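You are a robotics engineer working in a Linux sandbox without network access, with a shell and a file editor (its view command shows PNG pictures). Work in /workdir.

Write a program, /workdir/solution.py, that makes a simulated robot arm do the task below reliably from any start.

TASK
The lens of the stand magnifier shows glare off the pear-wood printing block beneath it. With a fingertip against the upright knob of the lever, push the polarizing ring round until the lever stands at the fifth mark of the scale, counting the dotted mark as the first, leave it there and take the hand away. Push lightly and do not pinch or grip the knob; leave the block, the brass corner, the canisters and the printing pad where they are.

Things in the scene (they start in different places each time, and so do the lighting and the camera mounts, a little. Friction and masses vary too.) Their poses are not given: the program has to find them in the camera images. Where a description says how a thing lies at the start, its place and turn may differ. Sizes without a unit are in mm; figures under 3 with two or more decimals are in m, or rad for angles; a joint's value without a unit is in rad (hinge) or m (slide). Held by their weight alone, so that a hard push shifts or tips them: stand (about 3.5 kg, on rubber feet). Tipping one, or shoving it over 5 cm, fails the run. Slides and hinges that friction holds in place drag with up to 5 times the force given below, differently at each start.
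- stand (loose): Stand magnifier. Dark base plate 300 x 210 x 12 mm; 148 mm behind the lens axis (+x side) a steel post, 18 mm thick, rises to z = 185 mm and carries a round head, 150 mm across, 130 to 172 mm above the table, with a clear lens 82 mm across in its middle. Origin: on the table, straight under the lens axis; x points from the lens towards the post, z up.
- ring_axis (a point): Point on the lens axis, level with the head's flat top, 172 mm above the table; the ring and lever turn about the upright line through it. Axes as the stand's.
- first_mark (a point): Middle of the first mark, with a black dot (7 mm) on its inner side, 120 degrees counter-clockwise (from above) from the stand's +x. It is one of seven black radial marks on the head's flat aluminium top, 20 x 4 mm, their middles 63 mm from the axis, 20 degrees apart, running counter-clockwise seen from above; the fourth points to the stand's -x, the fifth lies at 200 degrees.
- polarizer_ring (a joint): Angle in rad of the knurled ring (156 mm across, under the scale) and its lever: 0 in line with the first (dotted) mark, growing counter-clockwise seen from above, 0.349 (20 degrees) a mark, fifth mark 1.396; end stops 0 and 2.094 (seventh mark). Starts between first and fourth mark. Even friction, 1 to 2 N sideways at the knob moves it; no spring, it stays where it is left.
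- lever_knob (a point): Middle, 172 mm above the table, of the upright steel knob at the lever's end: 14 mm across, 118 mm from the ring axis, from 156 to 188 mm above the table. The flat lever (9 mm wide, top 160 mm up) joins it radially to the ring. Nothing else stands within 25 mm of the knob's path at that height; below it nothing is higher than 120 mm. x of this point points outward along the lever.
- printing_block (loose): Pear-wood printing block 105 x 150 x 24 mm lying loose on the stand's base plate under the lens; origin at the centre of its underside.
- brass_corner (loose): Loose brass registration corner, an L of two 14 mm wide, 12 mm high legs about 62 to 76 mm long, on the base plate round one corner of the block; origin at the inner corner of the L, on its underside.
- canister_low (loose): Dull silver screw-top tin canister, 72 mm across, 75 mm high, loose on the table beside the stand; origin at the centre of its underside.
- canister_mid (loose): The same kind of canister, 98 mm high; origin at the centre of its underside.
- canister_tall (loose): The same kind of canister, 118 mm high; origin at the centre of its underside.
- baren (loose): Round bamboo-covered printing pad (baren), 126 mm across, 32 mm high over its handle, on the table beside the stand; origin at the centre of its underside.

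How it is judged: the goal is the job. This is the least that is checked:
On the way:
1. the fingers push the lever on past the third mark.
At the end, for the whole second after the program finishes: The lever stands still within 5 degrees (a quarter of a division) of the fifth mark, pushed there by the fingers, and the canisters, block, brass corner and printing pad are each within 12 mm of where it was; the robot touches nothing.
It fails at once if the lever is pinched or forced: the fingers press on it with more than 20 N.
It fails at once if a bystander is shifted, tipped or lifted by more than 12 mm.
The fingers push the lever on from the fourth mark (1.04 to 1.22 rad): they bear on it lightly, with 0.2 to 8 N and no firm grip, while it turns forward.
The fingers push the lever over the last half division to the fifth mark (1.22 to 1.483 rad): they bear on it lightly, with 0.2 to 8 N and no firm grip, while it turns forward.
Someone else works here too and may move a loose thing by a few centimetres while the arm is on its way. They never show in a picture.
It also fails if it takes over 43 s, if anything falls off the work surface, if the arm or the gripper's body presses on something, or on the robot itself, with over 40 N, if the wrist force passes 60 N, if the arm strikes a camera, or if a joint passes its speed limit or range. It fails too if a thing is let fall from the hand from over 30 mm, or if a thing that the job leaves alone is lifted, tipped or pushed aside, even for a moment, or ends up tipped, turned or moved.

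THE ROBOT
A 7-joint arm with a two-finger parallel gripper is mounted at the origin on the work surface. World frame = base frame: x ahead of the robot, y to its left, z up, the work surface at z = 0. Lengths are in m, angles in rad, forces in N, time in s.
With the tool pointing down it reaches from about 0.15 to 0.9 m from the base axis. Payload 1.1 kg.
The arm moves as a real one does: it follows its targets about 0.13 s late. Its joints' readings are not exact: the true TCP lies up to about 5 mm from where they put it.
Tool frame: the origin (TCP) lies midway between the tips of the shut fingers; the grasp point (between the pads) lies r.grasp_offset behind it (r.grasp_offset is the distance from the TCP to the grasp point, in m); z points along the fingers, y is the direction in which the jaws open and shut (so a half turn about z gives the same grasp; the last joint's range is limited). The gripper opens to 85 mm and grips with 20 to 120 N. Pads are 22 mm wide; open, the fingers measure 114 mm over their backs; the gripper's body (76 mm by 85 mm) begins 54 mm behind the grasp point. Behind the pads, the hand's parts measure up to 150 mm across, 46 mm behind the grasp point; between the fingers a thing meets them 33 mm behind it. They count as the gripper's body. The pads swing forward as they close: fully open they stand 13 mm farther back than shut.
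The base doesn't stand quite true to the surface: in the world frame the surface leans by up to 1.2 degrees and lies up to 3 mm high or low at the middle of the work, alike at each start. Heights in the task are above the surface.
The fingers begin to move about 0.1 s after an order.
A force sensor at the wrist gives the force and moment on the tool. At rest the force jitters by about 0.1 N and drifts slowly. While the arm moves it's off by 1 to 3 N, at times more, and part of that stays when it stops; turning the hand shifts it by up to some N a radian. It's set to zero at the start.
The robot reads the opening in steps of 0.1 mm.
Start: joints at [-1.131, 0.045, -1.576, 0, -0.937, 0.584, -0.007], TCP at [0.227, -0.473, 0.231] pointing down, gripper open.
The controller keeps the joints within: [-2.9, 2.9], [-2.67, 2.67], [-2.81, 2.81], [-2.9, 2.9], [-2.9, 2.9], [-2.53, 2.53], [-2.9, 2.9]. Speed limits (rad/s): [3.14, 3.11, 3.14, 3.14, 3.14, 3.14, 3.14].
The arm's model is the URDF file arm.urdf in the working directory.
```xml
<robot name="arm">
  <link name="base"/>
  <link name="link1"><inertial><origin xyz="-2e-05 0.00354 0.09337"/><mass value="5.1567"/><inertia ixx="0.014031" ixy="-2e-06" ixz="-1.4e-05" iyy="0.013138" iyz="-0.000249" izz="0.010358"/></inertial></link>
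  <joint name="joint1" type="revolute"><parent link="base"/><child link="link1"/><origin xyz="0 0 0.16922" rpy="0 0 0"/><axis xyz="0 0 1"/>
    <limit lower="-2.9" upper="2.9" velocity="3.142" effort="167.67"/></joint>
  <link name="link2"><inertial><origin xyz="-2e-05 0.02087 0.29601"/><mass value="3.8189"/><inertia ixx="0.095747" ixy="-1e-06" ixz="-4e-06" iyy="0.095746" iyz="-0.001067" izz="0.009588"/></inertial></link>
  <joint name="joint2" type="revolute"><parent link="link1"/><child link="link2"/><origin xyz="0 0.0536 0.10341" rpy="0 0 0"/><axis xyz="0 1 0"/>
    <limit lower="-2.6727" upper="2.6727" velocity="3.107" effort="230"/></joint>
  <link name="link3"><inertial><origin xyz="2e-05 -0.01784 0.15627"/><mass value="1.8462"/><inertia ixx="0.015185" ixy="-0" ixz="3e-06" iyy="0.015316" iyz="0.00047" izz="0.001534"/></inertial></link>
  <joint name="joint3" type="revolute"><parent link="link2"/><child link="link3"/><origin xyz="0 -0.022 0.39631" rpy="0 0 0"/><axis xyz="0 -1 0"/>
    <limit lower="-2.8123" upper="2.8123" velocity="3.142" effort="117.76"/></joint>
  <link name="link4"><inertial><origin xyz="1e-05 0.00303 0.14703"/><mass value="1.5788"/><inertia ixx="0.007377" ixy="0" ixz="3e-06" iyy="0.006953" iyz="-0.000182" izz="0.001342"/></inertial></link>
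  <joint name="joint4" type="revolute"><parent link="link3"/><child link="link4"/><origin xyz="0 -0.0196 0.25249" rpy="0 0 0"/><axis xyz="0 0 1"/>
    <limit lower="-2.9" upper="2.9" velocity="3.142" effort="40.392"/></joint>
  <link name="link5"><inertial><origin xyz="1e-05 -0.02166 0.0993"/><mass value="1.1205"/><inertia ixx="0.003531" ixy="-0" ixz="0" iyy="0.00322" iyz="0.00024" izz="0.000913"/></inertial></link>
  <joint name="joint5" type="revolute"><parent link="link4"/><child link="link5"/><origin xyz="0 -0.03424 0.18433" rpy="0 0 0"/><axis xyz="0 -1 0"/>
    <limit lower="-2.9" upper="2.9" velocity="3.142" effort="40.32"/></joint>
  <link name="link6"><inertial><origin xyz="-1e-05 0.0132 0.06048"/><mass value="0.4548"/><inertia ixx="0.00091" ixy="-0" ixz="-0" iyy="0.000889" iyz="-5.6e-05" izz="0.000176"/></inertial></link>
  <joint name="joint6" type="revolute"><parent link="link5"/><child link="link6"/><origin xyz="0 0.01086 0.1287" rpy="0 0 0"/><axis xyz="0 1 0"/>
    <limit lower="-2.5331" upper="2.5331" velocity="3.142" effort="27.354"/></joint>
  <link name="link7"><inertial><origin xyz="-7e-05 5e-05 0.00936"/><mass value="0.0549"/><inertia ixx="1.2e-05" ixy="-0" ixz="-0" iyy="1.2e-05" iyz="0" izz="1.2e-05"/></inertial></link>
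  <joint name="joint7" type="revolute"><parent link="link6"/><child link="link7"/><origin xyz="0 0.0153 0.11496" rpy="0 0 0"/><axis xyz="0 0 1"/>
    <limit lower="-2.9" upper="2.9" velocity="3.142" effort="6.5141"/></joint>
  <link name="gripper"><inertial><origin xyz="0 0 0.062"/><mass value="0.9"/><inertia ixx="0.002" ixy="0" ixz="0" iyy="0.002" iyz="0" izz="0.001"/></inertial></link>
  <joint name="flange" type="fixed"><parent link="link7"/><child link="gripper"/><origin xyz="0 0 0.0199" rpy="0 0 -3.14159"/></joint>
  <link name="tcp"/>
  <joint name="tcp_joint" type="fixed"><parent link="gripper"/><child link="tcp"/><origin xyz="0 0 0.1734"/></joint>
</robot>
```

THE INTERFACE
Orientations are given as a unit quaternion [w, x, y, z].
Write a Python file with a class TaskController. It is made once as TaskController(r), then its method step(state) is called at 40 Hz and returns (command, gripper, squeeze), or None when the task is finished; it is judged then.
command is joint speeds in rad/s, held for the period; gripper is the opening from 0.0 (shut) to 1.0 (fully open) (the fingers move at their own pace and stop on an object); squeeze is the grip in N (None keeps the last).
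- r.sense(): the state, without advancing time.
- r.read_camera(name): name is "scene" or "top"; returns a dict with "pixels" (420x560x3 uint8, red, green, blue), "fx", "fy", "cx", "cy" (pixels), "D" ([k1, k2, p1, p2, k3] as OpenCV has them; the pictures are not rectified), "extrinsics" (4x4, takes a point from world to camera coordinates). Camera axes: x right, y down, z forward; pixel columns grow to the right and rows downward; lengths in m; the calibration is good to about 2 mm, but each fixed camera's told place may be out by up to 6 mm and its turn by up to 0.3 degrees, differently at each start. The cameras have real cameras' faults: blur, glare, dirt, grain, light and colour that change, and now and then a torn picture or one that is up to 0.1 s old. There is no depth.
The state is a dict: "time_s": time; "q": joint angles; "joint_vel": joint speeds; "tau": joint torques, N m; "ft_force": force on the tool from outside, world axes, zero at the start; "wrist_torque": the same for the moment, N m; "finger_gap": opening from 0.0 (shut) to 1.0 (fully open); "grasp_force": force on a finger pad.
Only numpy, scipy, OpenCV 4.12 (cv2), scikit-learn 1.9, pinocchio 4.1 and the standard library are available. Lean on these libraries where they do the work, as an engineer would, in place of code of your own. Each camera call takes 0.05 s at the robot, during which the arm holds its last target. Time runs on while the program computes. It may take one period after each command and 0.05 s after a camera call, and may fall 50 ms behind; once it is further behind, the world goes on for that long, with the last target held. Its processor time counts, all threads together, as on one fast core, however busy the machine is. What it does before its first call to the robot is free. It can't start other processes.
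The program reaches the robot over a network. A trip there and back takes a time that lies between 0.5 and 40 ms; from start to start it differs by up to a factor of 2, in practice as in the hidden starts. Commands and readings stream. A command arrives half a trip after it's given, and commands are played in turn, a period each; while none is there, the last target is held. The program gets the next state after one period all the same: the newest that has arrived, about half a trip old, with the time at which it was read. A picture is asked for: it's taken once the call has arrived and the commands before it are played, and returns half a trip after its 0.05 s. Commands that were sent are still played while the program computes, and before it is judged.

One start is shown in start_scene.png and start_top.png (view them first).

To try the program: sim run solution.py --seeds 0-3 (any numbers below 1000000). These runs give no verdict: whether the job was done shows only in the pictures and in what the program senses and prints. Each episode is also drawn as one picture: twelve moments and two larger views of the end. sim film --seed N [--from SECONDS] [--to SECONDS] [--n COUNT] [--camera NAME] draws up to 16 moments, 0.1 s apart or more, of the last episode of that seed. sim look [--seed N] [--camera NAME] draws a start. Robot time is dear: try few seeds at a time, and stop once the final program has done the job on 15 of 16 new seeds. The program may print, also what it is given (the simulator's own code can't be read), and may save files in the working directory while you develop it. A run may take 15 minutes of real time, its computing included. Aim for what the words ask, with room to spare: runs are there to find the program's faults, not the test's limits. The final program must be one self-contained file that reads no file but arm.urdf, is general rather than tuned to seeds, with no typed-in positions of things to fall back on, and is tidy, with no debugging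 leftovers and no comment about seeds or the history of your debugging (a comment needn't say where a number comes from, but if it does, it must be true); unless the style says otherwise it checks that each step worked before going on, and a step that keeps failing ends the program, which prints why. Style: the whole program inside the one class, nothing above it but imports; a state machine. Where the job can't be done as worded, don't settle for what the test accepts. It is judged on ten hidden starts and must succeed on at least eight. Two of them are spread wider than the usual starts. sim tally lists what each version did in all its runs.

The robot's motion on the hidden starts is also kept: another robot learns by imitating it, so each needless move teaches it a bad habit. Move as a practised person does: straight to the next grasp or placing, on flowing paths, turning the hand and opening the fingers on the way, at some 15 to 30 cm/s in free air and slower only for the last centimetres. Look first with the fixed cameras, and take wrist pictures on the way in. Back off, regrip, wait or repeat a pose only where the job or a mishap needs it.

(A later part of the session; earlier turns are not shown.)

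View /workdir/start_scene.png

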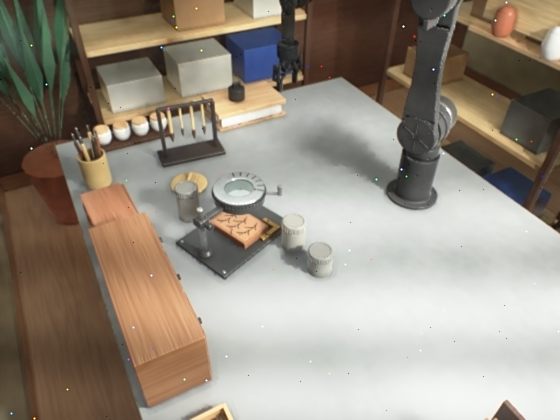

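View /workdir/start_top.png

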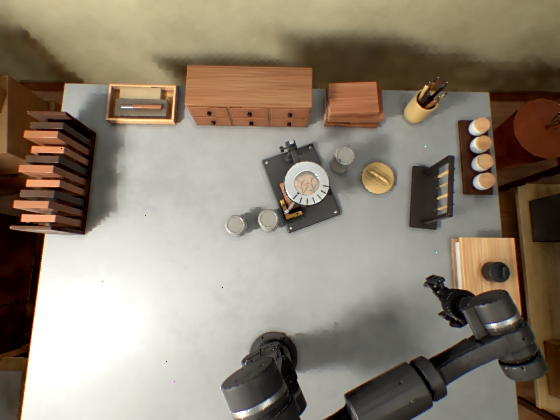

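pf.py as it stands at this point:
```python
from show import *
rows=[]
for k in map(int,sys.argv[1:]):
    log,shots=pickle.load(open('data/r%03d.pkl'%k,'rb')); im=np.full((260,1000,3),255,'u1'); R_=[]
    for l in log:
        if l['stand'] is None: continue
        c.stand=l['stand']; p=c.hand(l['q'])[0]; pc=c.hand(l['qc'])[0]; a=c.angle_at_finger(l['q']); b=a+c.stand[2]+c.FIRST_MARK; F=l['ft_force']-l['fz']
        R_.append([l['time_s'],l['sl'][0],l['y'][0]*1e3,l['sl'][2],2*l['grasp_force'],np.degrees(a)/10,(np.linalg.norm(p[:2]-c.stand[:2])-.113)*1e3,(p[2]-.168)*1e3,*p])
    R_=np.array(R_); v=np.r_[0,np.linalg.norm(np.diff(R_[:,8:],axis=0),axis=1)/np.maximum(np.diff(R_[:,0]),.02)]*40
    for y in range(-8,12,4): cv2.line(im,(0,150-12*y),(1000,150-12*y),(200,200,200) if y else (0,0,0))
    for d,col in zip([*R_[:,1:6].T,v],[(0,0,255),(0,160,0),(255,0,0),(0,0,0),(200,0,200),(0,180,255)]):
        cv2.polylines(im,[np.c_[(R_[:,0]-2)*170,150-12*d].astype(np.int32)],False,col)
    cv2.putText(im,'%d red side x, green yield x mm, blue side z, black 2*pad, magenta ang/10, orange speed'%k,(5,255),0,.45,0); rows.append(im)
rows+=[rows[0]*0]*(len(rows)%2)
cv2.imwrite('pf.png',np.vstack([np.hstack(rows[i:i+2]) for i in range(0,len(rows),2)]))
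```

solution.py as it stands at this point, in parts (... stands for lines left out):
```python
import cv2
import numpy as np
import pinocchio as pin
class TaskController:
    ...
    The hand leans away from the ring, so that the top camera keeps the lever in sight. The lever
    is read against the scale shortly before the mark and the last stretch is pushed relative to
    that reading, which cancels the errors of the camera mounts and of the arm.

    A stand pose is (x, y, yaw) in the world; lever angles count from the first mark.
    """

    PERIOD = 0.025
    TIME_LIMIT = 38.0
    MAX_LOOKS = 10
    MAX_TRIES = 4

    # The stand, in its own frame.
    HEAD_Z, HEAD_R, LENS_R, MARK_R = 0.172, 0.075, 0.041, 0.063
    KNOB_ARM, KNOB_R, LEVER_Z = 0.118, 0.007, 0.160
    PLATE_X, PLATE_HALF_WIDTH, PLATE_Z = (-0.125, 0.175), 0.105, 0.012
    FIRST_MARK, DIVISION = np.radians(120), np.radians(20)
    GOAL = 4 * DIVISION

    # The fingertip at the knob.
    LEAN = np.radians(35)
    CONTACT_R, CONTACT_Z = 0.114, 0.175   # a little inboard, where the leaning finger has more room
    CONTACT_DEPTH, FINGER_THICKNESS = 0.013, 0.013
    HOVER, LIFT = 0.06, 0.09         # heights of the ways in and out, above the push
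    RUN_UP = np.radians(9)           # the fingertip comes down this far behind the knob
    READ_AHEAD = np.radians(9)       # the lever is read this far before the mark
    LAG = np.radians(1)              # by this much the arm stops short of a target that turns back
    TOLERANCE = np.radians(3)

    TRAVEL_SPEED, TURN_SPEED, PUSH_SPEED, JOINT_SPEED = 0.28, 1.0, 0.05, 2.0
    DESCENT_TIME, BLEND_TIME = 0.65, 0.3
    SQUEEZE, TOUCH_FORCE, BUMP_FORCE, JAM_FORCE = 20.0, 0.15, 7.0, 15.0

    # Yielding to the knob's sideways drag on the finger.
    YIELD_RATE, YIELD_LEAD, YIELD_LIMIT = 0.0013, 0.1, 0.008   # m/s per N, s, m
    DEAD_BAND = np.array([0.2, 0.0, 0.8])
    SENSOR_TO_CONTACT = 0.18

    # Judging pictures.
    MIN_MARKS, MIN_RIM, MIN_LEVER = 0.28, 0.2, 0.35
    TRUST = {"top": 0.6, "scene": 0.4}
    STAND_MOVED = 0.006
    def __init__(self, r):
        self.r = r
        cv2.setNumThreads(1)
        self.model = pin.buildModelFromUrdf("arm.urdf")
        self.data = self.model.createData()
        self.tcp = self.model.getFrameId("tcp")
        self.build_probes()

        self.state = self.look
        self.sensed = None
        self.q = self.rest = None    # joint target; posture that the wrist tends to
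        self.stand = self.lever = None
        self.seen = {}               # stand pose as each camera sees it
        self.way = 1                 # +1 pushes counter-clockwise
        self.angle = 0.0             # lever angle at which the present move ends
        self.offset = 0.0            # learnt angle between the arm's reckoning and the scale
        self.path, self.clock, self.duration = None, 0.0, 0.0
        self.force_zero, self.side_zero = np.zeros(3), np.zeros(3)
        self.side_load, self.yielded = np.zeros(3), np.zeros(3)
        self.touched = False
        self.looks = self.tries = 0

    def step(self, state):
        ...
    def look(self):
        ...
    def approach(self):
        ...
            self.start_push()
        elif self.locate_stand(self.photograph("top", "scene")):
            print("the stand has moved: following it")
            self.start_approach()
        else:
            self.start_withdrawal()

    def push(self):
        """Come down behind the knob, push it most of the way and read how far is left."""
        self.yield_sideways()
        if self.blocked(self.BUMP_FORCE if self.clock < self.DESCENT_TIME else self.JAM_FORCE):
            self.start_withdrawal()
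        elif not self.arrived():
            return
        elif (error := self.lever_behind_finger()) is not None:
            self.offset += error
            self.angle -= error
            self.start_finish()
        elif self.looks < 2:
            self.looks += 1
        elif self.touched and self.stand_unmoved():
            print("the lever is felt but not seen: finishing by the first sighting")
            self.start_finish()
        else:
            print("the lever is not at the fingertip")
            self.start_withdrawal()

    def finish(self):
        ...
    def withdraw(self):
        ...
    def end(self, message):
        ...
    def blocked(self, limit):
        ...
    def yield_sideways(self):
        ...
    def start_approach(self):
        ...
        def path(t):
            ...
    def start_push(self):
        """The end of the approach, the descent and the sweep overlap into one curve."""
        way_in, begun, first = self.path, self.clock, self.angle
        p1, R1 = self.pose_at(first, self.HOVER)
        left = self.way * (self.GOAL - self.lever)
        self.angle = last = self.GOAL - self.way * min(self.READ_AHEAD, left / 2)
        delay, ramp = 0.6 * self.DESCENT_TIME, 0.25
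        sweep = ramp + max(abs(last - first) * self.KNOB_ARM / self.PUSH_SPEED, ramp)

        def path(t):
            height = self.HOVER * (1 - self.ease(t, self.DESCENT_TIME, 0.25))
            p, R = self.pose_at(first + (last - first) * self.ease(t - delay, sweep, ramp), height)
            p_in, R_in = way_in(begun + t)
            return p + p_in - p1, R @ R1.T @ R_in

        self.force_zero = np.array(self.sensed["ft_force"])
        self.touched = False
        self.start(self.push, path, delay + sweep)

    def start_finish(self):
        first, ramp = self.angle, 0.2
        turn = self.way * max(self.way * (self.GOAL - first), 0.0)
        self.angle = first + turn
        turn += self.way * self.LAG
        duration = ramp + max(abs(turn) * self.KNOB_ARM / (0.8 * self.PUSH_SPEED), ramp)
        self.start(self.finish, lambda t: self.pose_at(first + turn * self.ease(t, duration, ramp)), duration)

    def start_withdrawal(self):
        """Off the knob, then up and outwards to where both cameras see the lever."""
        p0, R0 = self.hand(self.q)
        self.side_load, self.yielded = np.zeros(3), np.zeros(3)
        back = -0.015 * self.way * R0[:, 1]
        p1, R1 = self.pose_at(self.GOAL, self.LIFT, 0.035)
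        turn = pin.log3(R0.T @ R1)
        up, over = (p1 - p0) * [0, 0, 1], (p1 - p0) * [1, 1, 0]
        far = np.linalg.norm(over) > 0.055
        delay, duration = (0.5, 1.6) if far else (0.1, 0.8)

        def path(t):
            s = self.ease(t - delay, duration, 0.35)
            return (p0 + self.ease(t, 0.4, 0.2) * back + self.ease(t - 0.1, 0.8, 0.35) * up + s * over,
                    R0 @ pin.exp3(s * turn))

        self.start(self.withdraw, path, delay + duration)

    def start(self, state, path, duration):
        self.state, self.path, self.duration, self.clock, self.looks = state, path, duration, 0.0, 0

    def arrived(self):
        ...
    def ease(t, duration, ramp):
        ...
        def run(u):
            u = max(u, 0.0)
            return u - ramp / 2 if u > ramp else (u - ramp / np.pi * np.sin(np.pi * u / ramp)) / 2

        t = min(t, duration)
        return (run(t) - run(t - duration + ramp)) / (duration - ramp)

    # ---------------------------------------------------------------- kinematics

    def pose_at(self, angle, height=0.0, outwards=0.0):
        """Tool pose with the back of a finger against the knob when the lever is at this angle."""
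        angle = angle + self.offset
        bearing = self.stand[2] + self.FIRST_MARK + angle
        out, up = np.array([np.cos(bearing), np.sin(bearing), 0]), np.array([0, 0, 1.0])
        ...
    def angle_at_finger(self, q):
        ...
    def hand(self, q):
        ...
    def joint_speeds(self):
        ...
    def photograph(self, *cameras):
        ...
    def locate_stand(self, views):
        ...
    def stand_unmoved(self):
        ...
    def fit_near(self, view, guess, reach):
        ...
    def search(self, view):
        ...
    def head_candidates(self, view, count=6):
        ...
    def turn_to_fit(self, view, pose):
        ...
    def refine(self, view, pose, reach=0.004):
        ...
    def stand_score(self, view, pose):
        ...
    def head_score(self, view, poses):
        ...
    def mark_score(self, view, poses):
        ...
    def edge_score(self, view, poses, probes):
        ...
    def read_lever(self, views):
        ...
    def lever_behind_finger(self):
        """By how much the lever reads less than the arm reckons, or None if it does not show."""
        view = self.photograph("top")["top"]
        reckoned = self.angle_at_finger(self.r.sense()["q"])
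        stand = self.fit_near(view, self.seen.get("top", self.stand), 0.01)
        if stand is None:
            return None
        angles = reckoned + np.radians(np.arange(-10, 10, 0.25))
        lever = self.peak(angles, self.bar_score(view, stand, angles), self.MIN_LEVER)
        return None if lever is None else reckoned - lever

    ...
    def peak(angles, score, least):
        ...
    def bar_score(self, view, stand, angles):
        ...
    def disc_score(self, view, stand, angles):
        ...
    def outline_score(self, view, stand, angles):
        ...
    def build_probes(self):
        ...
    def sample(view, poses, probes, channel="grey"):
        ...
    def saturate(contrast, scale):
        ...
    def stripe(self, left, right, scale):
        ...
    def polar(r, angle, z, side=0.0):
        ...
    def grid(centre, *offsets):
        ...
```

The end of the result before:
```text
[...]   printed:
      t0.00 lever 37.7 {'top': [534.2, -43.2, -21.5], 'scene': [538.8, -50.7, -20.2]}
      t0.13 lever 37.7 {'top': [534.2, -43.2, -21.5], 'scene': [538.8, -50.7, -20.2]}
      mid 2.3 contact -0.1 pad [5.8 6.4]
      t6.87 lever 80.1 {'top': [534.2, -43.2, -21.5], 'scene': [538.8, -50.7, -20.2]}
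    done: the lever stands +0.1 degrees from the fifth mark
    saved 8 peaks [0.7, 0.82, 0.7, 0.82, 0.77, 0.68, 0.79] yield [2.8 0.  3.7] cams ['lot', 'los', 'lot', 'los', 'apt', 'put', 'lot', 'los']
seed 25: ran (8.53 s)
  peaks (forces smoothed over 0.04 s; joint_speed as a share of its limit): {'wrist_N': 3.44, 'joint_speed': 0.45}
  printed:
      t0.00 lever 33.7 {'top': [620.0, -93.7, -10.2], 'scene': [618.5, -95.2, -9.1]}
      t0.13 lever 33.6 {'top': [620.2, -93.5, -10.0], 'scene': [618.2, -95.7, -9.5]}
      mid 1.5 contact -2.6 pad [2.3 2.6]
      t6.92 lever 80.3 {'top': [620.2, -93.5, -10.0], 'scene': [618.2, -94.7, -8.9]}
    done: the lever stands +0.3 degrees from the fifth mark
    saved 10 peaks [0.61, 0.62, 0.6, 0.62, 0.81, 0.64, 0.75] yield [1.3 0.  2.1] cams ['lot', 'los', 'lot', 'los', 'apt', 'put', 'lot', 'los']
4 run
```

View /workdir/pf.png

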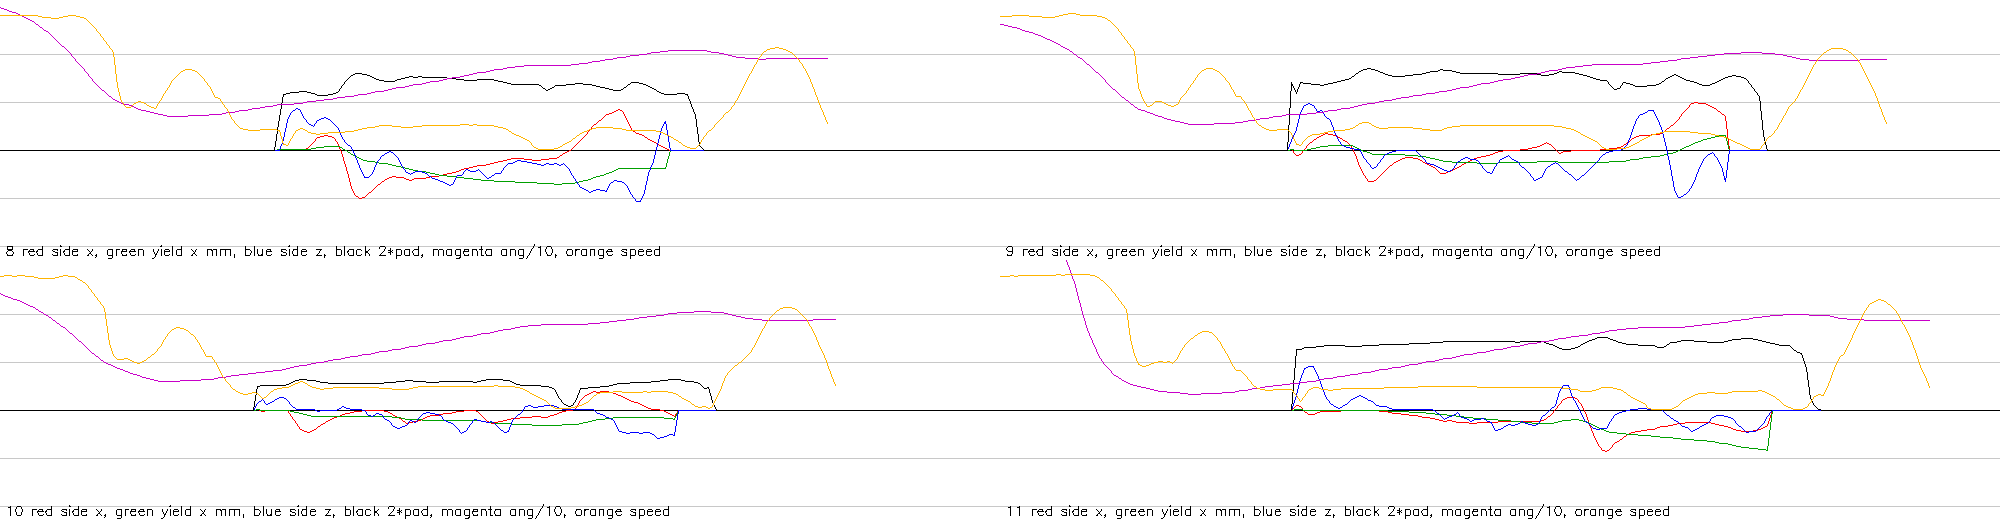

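```bash
cd /workdir; python3 - <<'E'
s=open('solution.py').read()
def between(a,b,new):
    global s
    i=s.index(a); j=s.index(b,i); s=s[:i]+new+s[j:]
def rep(a,b):
    global s
    assert s.count(a)==1,a; s=s.replace(a,b)
between("    def ease(","    # ---------------------------------------------------------------- kinematics",'''    def ease(t, duration, rise, fall=None):
        """Progress from 0 to 1 at an even speed, with a cosine ramp at either end."""
        def run(u, ramp):
            u = max(u, 0.0)
            return u - ramp / 2 if u >= ramp else (u - ramp / np.pi * np.sin(np.pi * u / ramp)) / 2

        t, fall = min(t, duration), rise if fall is None else fall
        return (run(t, rise) - run(t - duration + fall, fall)) / (duration - (rise + fall) / 2)

''')
rep("sweep = ramp + max(abs(last - first) * self.KNOB_ARM / self.PUSH_SPEED, ramp)","sweep = ramp / 2 + abs(last - first) * self.KNOB_ARM / self.PUSH_SPEED")
rep("self.ease(t - delay, sweep, ramp), height","self.ease(t - delay, sweep, ramp, 0), height")
between("    def start_finish(","    def start_withdrawal(",'''    def start_finish(self):
        """Carry on at the same speed and run out at the mark."""
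        first, ramp = self.angle, 0.35
        left = max(self.way * (self.GOAL - first), 0.0)
        self.angle = first + self.way * left
        turn = self.way * (left + self.LAG)
        duration = ramp / 2 + max(abs(turn) * self.KNOB_ARM / self.PUSH_SPEED, ramp / 2)
        self.start(self.finish, lambda t: self.pose_at(first + turn * self.ease(t, duration, 0, ramp)), duration)

''')
rep('''        reckoned = self.angle_at_finger(self.r.sense()["q"])
''','''        now = self.r.sense()
        reckoned = self.angle_at_finger(now["q"] - self.CAMERA_TIME * now["joint_vel"])
''')
rep("    PERIOD = 0.025\n","    PERIOD, CAMERA_TIME = 0.025, 0.05\n")
rep("0.28, 1.0, 0.05, 2.0","0.28, 1.0, 0.045, 2.0")
rep("0.0013, 0.1, 0.008","0.0017, 0.1, 0.008")
rep("READ_AHEAD = np.radians(9) ","READ_AHEAD = np.radians(10)")
open('solution.py','w').write(s)
E
python3 mkdev.py; sim run dev.py --seeds 22,30-36 | grep -v -e drawn -e t0.00;  python3 pf.py $(seq 12 19)
```

View /workdir/pf.png

```text
seed 22: ran (8.83 s)
  peaks (forces smoothed over 0.04 s; joint_speed as a share of its limit): {'wrist_N': 8.53, 'joint_speed': 0.42}
  printed:
      t0.13 lever 31.0 {'top': [598.2, -27.0, -7.3], 'scene': [592.2, -19.2, -6.2]}
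      mid 1.1 contact -1.3 pad [6.3 6.6]
      t7.22 lever 79.2 {'top': [598.2, -27.2, -7.3], 'scene': [592.2, -19.2, -6.2]}
    done: the lever stands -0.8 degrees from the fifth mark
    saved 12 peaks [0.66, 0.75, 0.66, 0.75, 0.66, 0.64, 0.76] yield [1.6 0.  2.2] cams ['lot', 'los', 'lot', 'los', 'apt', 'put', 'lot', 'los']
seed 30: ran (9.78 s)
  peaks (forces smoothed over 0.04 s; joint_speed as a share of its limit): {'wrist_N': 7.17, 'joint_speed': 0.42}
  printed:
      t0.13 lever 14.8 {'top': [594.8, 30.8, 2.2], 'scene': [598.8, 33.0, 2.7]}
      mid 0.5 contact -2.6 pad [5.  5.4]
      t8.17 lever 78.8 {'top': [594.8, 30.8, 2.2], 'scene': [598.8, 33.0, 2.7]}
    done: the lever stands -1.2 degrees from the fifth mark
    saved 14 peaks [0.65, 0.83, 0.65, 0.83, 0.81, 0.7, 0.86] yield [2.9 0.  2.5] cams ['lot', 'los', 'lot', 'los', 'apt', 'put', 'lot', 'los']
seed 31: ran (8.96 s)
  peaks (forces smoothed over 0.04 s; joint_speed as a share of its limit): {'wrist_N': 2.32, 'joint_speed': 0.44}
  printed:
      t0.13 lever 20.6 {'top': [559.5, -122.0, -8.2], 'scene': [549.0, -131.2, -7.1]}
      mid -0.5 contact -0.8 pad [1.6 1.7]
      t7.34 lever 81.3 {'top': [559.5, -122.0, -8.7], 'scene': [549.0, -131.2, -7.1]}
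    done: the lever stands +1.3 degrees from the fifth mark
    saved 15 peaks [0.62, 0.76, 0.62, 0.75, 0.73, 0.68, 0.77] yield [0.9 0.  2.4] cams ['lot', 'los', 'lot', 'los', 'apt', 'aps', 'put', 'lot', 'los']
seed 32: ran (9.22 s)
  peaks (forces smoothed over 0.04 s; joint_speed as a share of its limit): {'wrist_N': 9.1, 'joint_speed': 0.41}
  printed:
      t0.13 lever 29.6 {'top': [625.8, 75.3, 10.0], 'scene': [619.5, 61.3, 10.9]}
      mid 3.2 contact 0.3 pad [6.1 6.6]
      t7.62 lever 79.9 {'top': [625.8, 75.3, 10.0], 'scene': [619.8, 61.0, 10.7]}
    done: the lever stands -0.1 degrees from the fifth mark
    saved 13 peaks [0.62, 0.7, 0.62, 0.71, 0.72, 0.68, 0.73] yield [4.  0.  5.4] cams ['lot', 'los', 'lot', 'los', 'apt', 'put', 'lot', 'los']
seed 33: ran (9.86 s)
  peaks (forces smoothed over 0.04 s; joint_speed as a share of its limit): {'wrist_N': 4.77, 'joint_speed': 0.44}
  printed:
      t0.13 lever 14.8 {'top': [574.0, 59.0, -0.2], 'scene': [570.2, 59.5, 0.7]}
      mid 1.5 contact -1.0 pad [3.1 3.4]
      t8.24 lever 79.5 {'top': [574.0, 59.0, 0.0], 'scene': [570.2, 59.3, 0.5]}
    done: the lever stands -0.5 degrees from the fifth mark
    saved 16 peaks [0.73, 0.82, 0.73, 0.82, 0.75, 0.71, 0.76] yield [2.2 0.  2.9] cams ['lot', 'los', 'lot', 'los', 'apt', 'put', 'lot', 'los']
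seed 34: ran (9.63 s)
  peaks (forces smoothed over 0.04 s; joint_speed as a share of its limit): {'wrist_N': 6.21, 'joint_speed': 0.37}
  printed:
      t0.13 lever 14.8 {'top': [579.0, 17.5, -18.2], 'scene': [584.2, 18.0, -16.2]}
      mid -2.9 contact -2.8 pad [4.5 4.7]
      t8.02 lever 80.0 {'top': [578.8, 17.5, -18.2], 'scene': [584.0, 17.5, -16.4]}
    done: the lever stands +0.0 degrees from the fifth mark
    saved 17 peaks [0.5, 0.6, 0.47, 0.6, 0.66, 0.67, 0.77] yield [3.9 0.  1.6] cams ['lot', 'los', 'lot', 'los', 'apt', 'put', 'lot', 'los']
seed 35: ran (10.12 s)
  peaks (forces smoothed over 0.04 s; joint_speed as a share of its limit): {'wrist_N': 3.91, 'joint_speed': 0.39}
  printed:
      t0.13 lever 6.9 {'top': [571.0, 80.5, 32.0], 'scene': [569.8, 71.5, 31.1]}
      mid -0.3 contact -0.8 pad [2.7 2.9]
      t8.50 lever 80.4 {'top': [571.0, 80.5, 32.0], 'scene': [569.5, 71.5, 31.3]}
    done: the lever stands +0.4 degrees from the fifth mark
    saved 19 peaks [0.67, 0.83, 0.68, 0.83, 0.82, 0.71, 0.85] yield [2.8 0.  3. ] cams ['lot', 'los', 'lot', 'los', 'apt', 'aps', 'put', 'lot', 'los']
seed 36: ran (8.77 s)
  peaks (forces smoothed over 0.04 s; joint_speed as a share of its limit): {'wrist_N': 5.65, 'joint_speed': 0.42}
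  printed:
      t0.13 lever 27.3 {'top': [550.2, -93.7, -28.9], 'scene': [547.8, -83.7, -26.8]}
      mid -0.6 contact -2.3 pad [3.8 4.1]
      t7.17 lever 80.0 {'top': [550.2, -93.7, -28.9], 'scene': [548.0, -83.7, -26.9]}
    done: the lever stands -0.0 degrees from the fifth mark
    saved 18 peaks [0.58, 0.69, 0.58, 0.69, 0.69, 0.68, 0.75] yield [1.8 0.  2.2] cams ['lot', 'los', 'lot', 'los', 'apt', 'put', 'lot', 'los']
8 run
```

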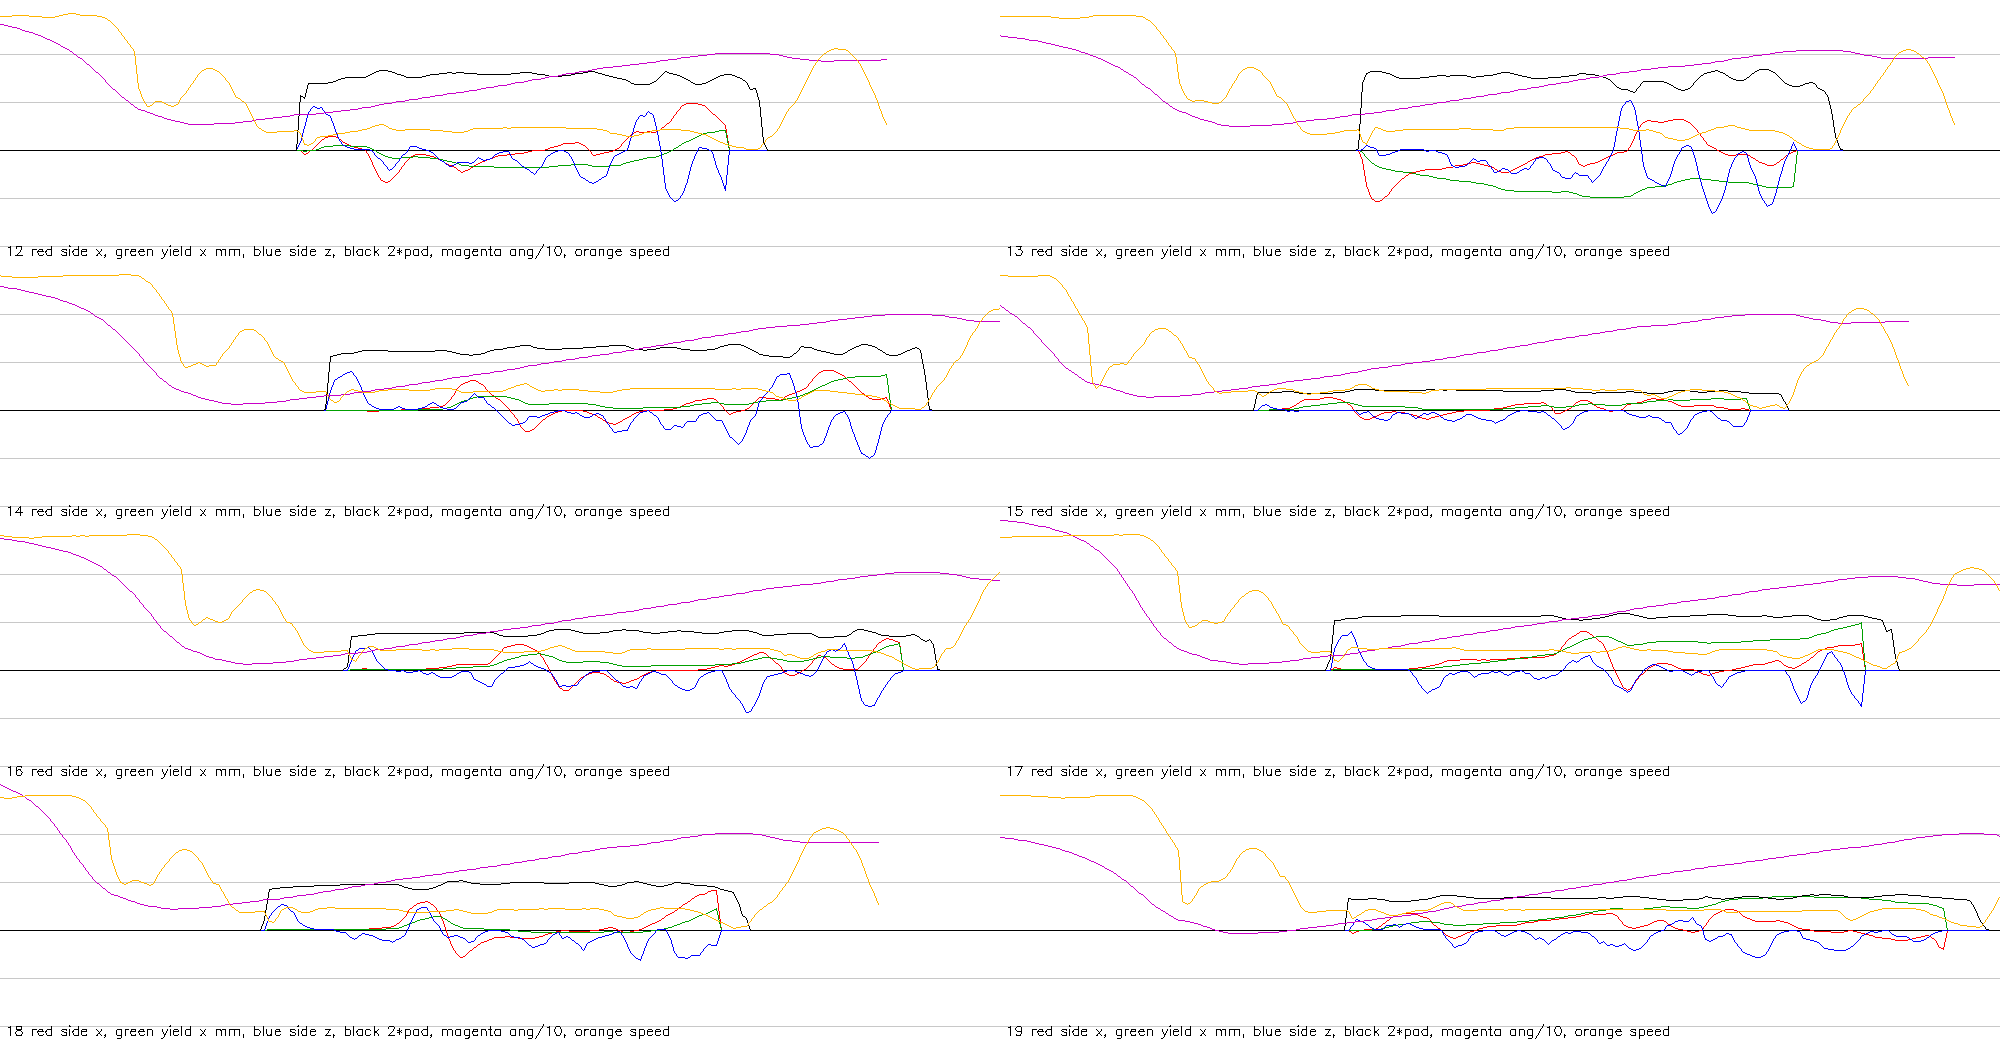

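```bash
cd /workdir; python3 - <<'E'
s=open('solution.py').read()
def between(a,b,new):
    global s
    i=s.index(a); j=s.index(b,i); s=s[:i]+new+s[j:]
def rep(a,b):
    global s
    assert s.count(a)==1,a; s=s.replace(a,b)
between("    # Yielding to","    SENSOR_TO",'''    # Yielding to the knob's sideways drag on the finger, per tool axis.
    YIELD_RATE = np.array([0.0016, 0.0, 0.0007])   # m/s per N
    DEAD_BAND = np.array([0.2, 0.0, 0.7])
    YIELD_LEAD, YIELD_LIMIT = 0.1, 0.008
''')
between("    def push(self):","            self.offset += error",'''    def push(self):
        """Come down behind the knob, push it most of the way and read how far is left."""
        self.yield_sideways()
        self.angle = self.sweep(self.clock)
        nearly_there = self.touched and self.way * (self.GOAL - self.angle) < self.READ_AHEAD
        if self.blocked(self.BUMP_FORCE if self.clock < self.DESCENT_TIME else self.JAM_FORCE):
            self.start_withdrawal()
        elif not (nearly_there or self.arrived()):
            return
        elif (error := self.lever_behind_finger()) is not None:
''')
between("        left = self.way * (self.GOAL - self.lever)","            p_in, R_in",'''        turn = self.RUN_UP + max(self.way * (self.GOAL - self.lever) - self.READ_AHEAD, self.RUN_UP)
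        delay, ramp = 0.6 * self.DESCENT_TIME, 0.25
        duration = ramp / 2 + turn * self.KNOB_ARM / self.PUSH_SPEED
        self.sweep = lambda t: first + self.way * turn * self.ease(t - delay, duration, ramp, 0)

        def path(t):
            p, R = self.pose_at(self.sweep(t), self.HOVER * (1 - self.ease(t, self.DESCENT_TIME, 0.25)))
''')
rep("path, delay + sweep)","path, delay + duration)")
rep("        self.angle = 0.0             # lever angle at which the present move ends\n","        self.angle = 0.0             # lever angle that the finger is sent to\n        self.sweep = None            # that angle over the time of a push\n")
open('solution.py','w').write(s)
E
python3 mkdev.py
cp dev.py fault.py; cat >> fault.py <<'E'
Dev=TaskController
class TaskController(Dev):
    mode=None
    def start_approach(s):
        if s.tries==0:
            s.mode={31:'moved',15:'over',21:'under',30:'blind',27:'moved2'}[int(round(np.degrees(s.lever)))]; print('MODE',s.mode)
            if s.mode.startswith('moved'):
                d=np.array([.03,-.03,.1]) if s.mode=='moved' else np.array([-.02,.035,-.1]); s.stand=s.stand+d; s.seen={k:v+d for k,v in s.seen.items()}
        Dev.start_approach(s)
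    def lever_behind_finger(s):
        a=Dev.lever_behind_finger(s)
        if s.tries>1 or s.mode.startswith('moved'): return a
        return None if s.mode=='blind' else a+np.radians(5.5 if s.mode=='over' else -4.5)
E
sim run fault.py --seeds 22,30,31,32,36 | grep -v -e drawn -e t0.00; python3 pf.py $(seq 20 24)
cat > df.py <<'E'
import pickle,sys,numpy as np,cv2
T=[]
for k in map(int,sys.argv[1:]):
    log,S=pickle.load(open('data/r%03d.pkl'%k,'rb')); a,b=[cv2.cvtColor(S[i]['pixels'],cv2.COLOR_RGB2GRAY)[100:290,170:410].astype(float) for i in (0,-2)]
    b=np.clip(b*np.median(a)/np.median(b),0,255); T.append(cv2.resize(np.dstack([a,a,b]).astype('u1'),None,fx=2,fy=2,interpolation=cv2.INTER_CUBIC))
T+=[T[0]*0]*(-len(T)%4); cv2.imwrite('df.png',np.vstack([np.hstack(T[i:i+4]) for i in range(0,len(T),4)]))
E
python3 df.py $(seq 0 7) $(seq 13 19)
```

View /workdir/df.png

View /workdir/pf.png

```text
seed 22: ran (9.42 s)
  peaks (forces smoothed over 0.04 s; joint_speed as a share of its limit): {'wrist_N': 8.82, 'joint_speed': 0.43}
  printed:
      t0.13 lever 31.0 {'top': [598.2, -27.0, -7.3], 'scene': [592.2, -19.2, -6.2]}
    MODE moved
    the stand has moved: following it
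      mid 2.6 contact -1.3 pad [6.7 7.1]
      t7.80 lever 78.3 {'top': [598.2, -27.2, -7.3], 'scene': [592.2, -19.0, -6.0]}
    done: the lever stands -1.7 degrees from the fifth mark
    saved 21 peaks [0.66, 0.75, 0.66, 0.75, 0.74, 0.65, 0.77] yield [3.7 0.  3.4] cams ['lot', 'los', 'lot', 'los', 'apt', 'aps', 'apt', 'aps', 'aps', 'put', 'lot', 'los']
seed 30: ran (13.33 s)
  peaks (forces smoothed over 0.04 s; joint_speed as a share of its limit): {'wrist_N': 7.87, 'joint_speed': 0.42}
  printed:
      t0.13 lever 14.8 {'top': [594.8, 30.8, 2.2], 'scene': [598.8, 33.0, 2.7]}
    MODE over
      mid 0.6 contact -2.6 pad [5.2 5.5]
      t8.42 lever 84.1 {'top': [594.8, 30.8, 2.2], 'scene': [598.8, 33.0, 2.7]}
      t8.55 lever 84.1 {'top': [594.8, 30.8, 2.2], 'scene': [599.0, 32.8, 2.5]}
      mid -3.6 contact -98.6 pad [5.2 5.5]
      t11.71 lever 80.8 {'top': [594.8, 30.8, 2.2], 'scene': [598.8, 33.0, 2.7]}
    done: the lever stands +0.8 degrees from the fifth mark
    saved 23 peaks [0.65, 0.83, 0.65, 0.83, 0.82, 0.72, 0.87, 0.72, 0.87, 0.85, 0.68, 0.86] yield [2.  0.  2.7] cams ['lot', 'los', 'lot', 'los', 'apt', 'put', 'lot', 'los', 'lot', 'los', 'apt', 'put', 'lot', 'los']
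seed 31: ran (12.02 s)
  peaks (forces smoothed over 0.04 s; joint_speed as a share of its limit): {'wrist_N': 2.36, 'joint_speed': 0.44}
  printed:
      t0.13 lever 20.6 {'top': [559.5, -122.0, -8.2], 'scene': [549.0, -131.2, -7.1]}
    MODE under
      mid -0.5 contact -0.8 pad [1.6 1.7]
      t7.14 lever 76.6 {'top': [559.5, -122.2, -8.6], 'scene': [549.0, -131.5, -7.3]}
      t7.28 lever 76.3 {'top': [559.5, -121.5, -7.8], 'scene': [549.0, -131.2, -7.1]}
      mid 3.6 contact -51.7 pad [1.6 1.7]
      t10.41 lever 80.6 {'top': [559.5, -122.0, -8.2], 'scene': [549.0, -131.2, -7.1]}
    done: the lever stands +0.6 degrees from the fifth mark
    saved 22 peaks [0.62, 0.76, 0.62, 0.75, 0.73, 0.63, 0.73, 0.64, 0.75, 0.75, 0.64, 0.76] yield [0.8 0.  1.3] cams ['lot', 'los', 'lot', 'los', 'apt', 'aps', 'put', 'lot', 'los', 'lot', 'los', 'apt', 'put', 'lot', 'los']
seed 32: ran (9.31 s)
  peaks (forces smoothed over 0.04 s; joint_speed as a share of its limit): {'wrist_N': 9.35, 'joint_speed': 0.41}
  printed:
      t0.13 lever 29.6 {'top': [625.8, 75.3, 10.0], 'scene': [619.5, 61.3, 10.9]}
    MODE blind
      mid 3.3 contact 0.3 pad [6.3 6.5]
      mid 3.3 contact 0.3 pad [6.3 6.5]
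      mid 3.4 contact 0.3 pad [6.3 6.5]
    the lever is felt but not seen: finishing by the first sighting
      t7.69 lever 77.1 {'top': [625.8, 75.3, 10.0], 'scene': [619.8, 61.3, 10.7]}
    done: the lever stands -2.9 degrees from the fifth mark
    saved 20 peaks [0.62, 0.7, 0.62, 0.71, 0.73, 0.72, 0.73, 0.68, 0.74] yield [4.  0.  3.8] cams ['lot', 'los', 'lot', 'los', 'apt', 'put', 'put', 'put', 'put', 'lot', 'los']
seed 36: ran (9.49 s)
  peaks (forces smoothed over 0.04 s; joint_speed as a share of its limit): {'wrist_N': 5.78, 'joint_speed': 0.42}
  printed:
      t0.13 lever 27.3 {'top': [550.2, -93.7, -28.9], 'scene': [547.8, -83.7, -26.8]}
    MODE moved2
    the stand has moved: following it
      mid -0.4 contact -2.0 pad [3.8 4.1]
      t7.88 lever 79.8 {'top': [550.2, -93.7, -28.9], 'scene': [548.0, -83.7, -26.9]}
    done: the lever stands -0.2 degrees from the fifth mark
    saved 24 peaks [0.58, 0.69, 0.58, 0.69, 0.69, 0.68, 0.75] yield [1.8 0.  1.4] cams ['lot', 'los', 'lot', 'los', 'apt', 'aps', 'apt', 'aps', 'apt', 'put', 'lot', 'los']
5 run
```

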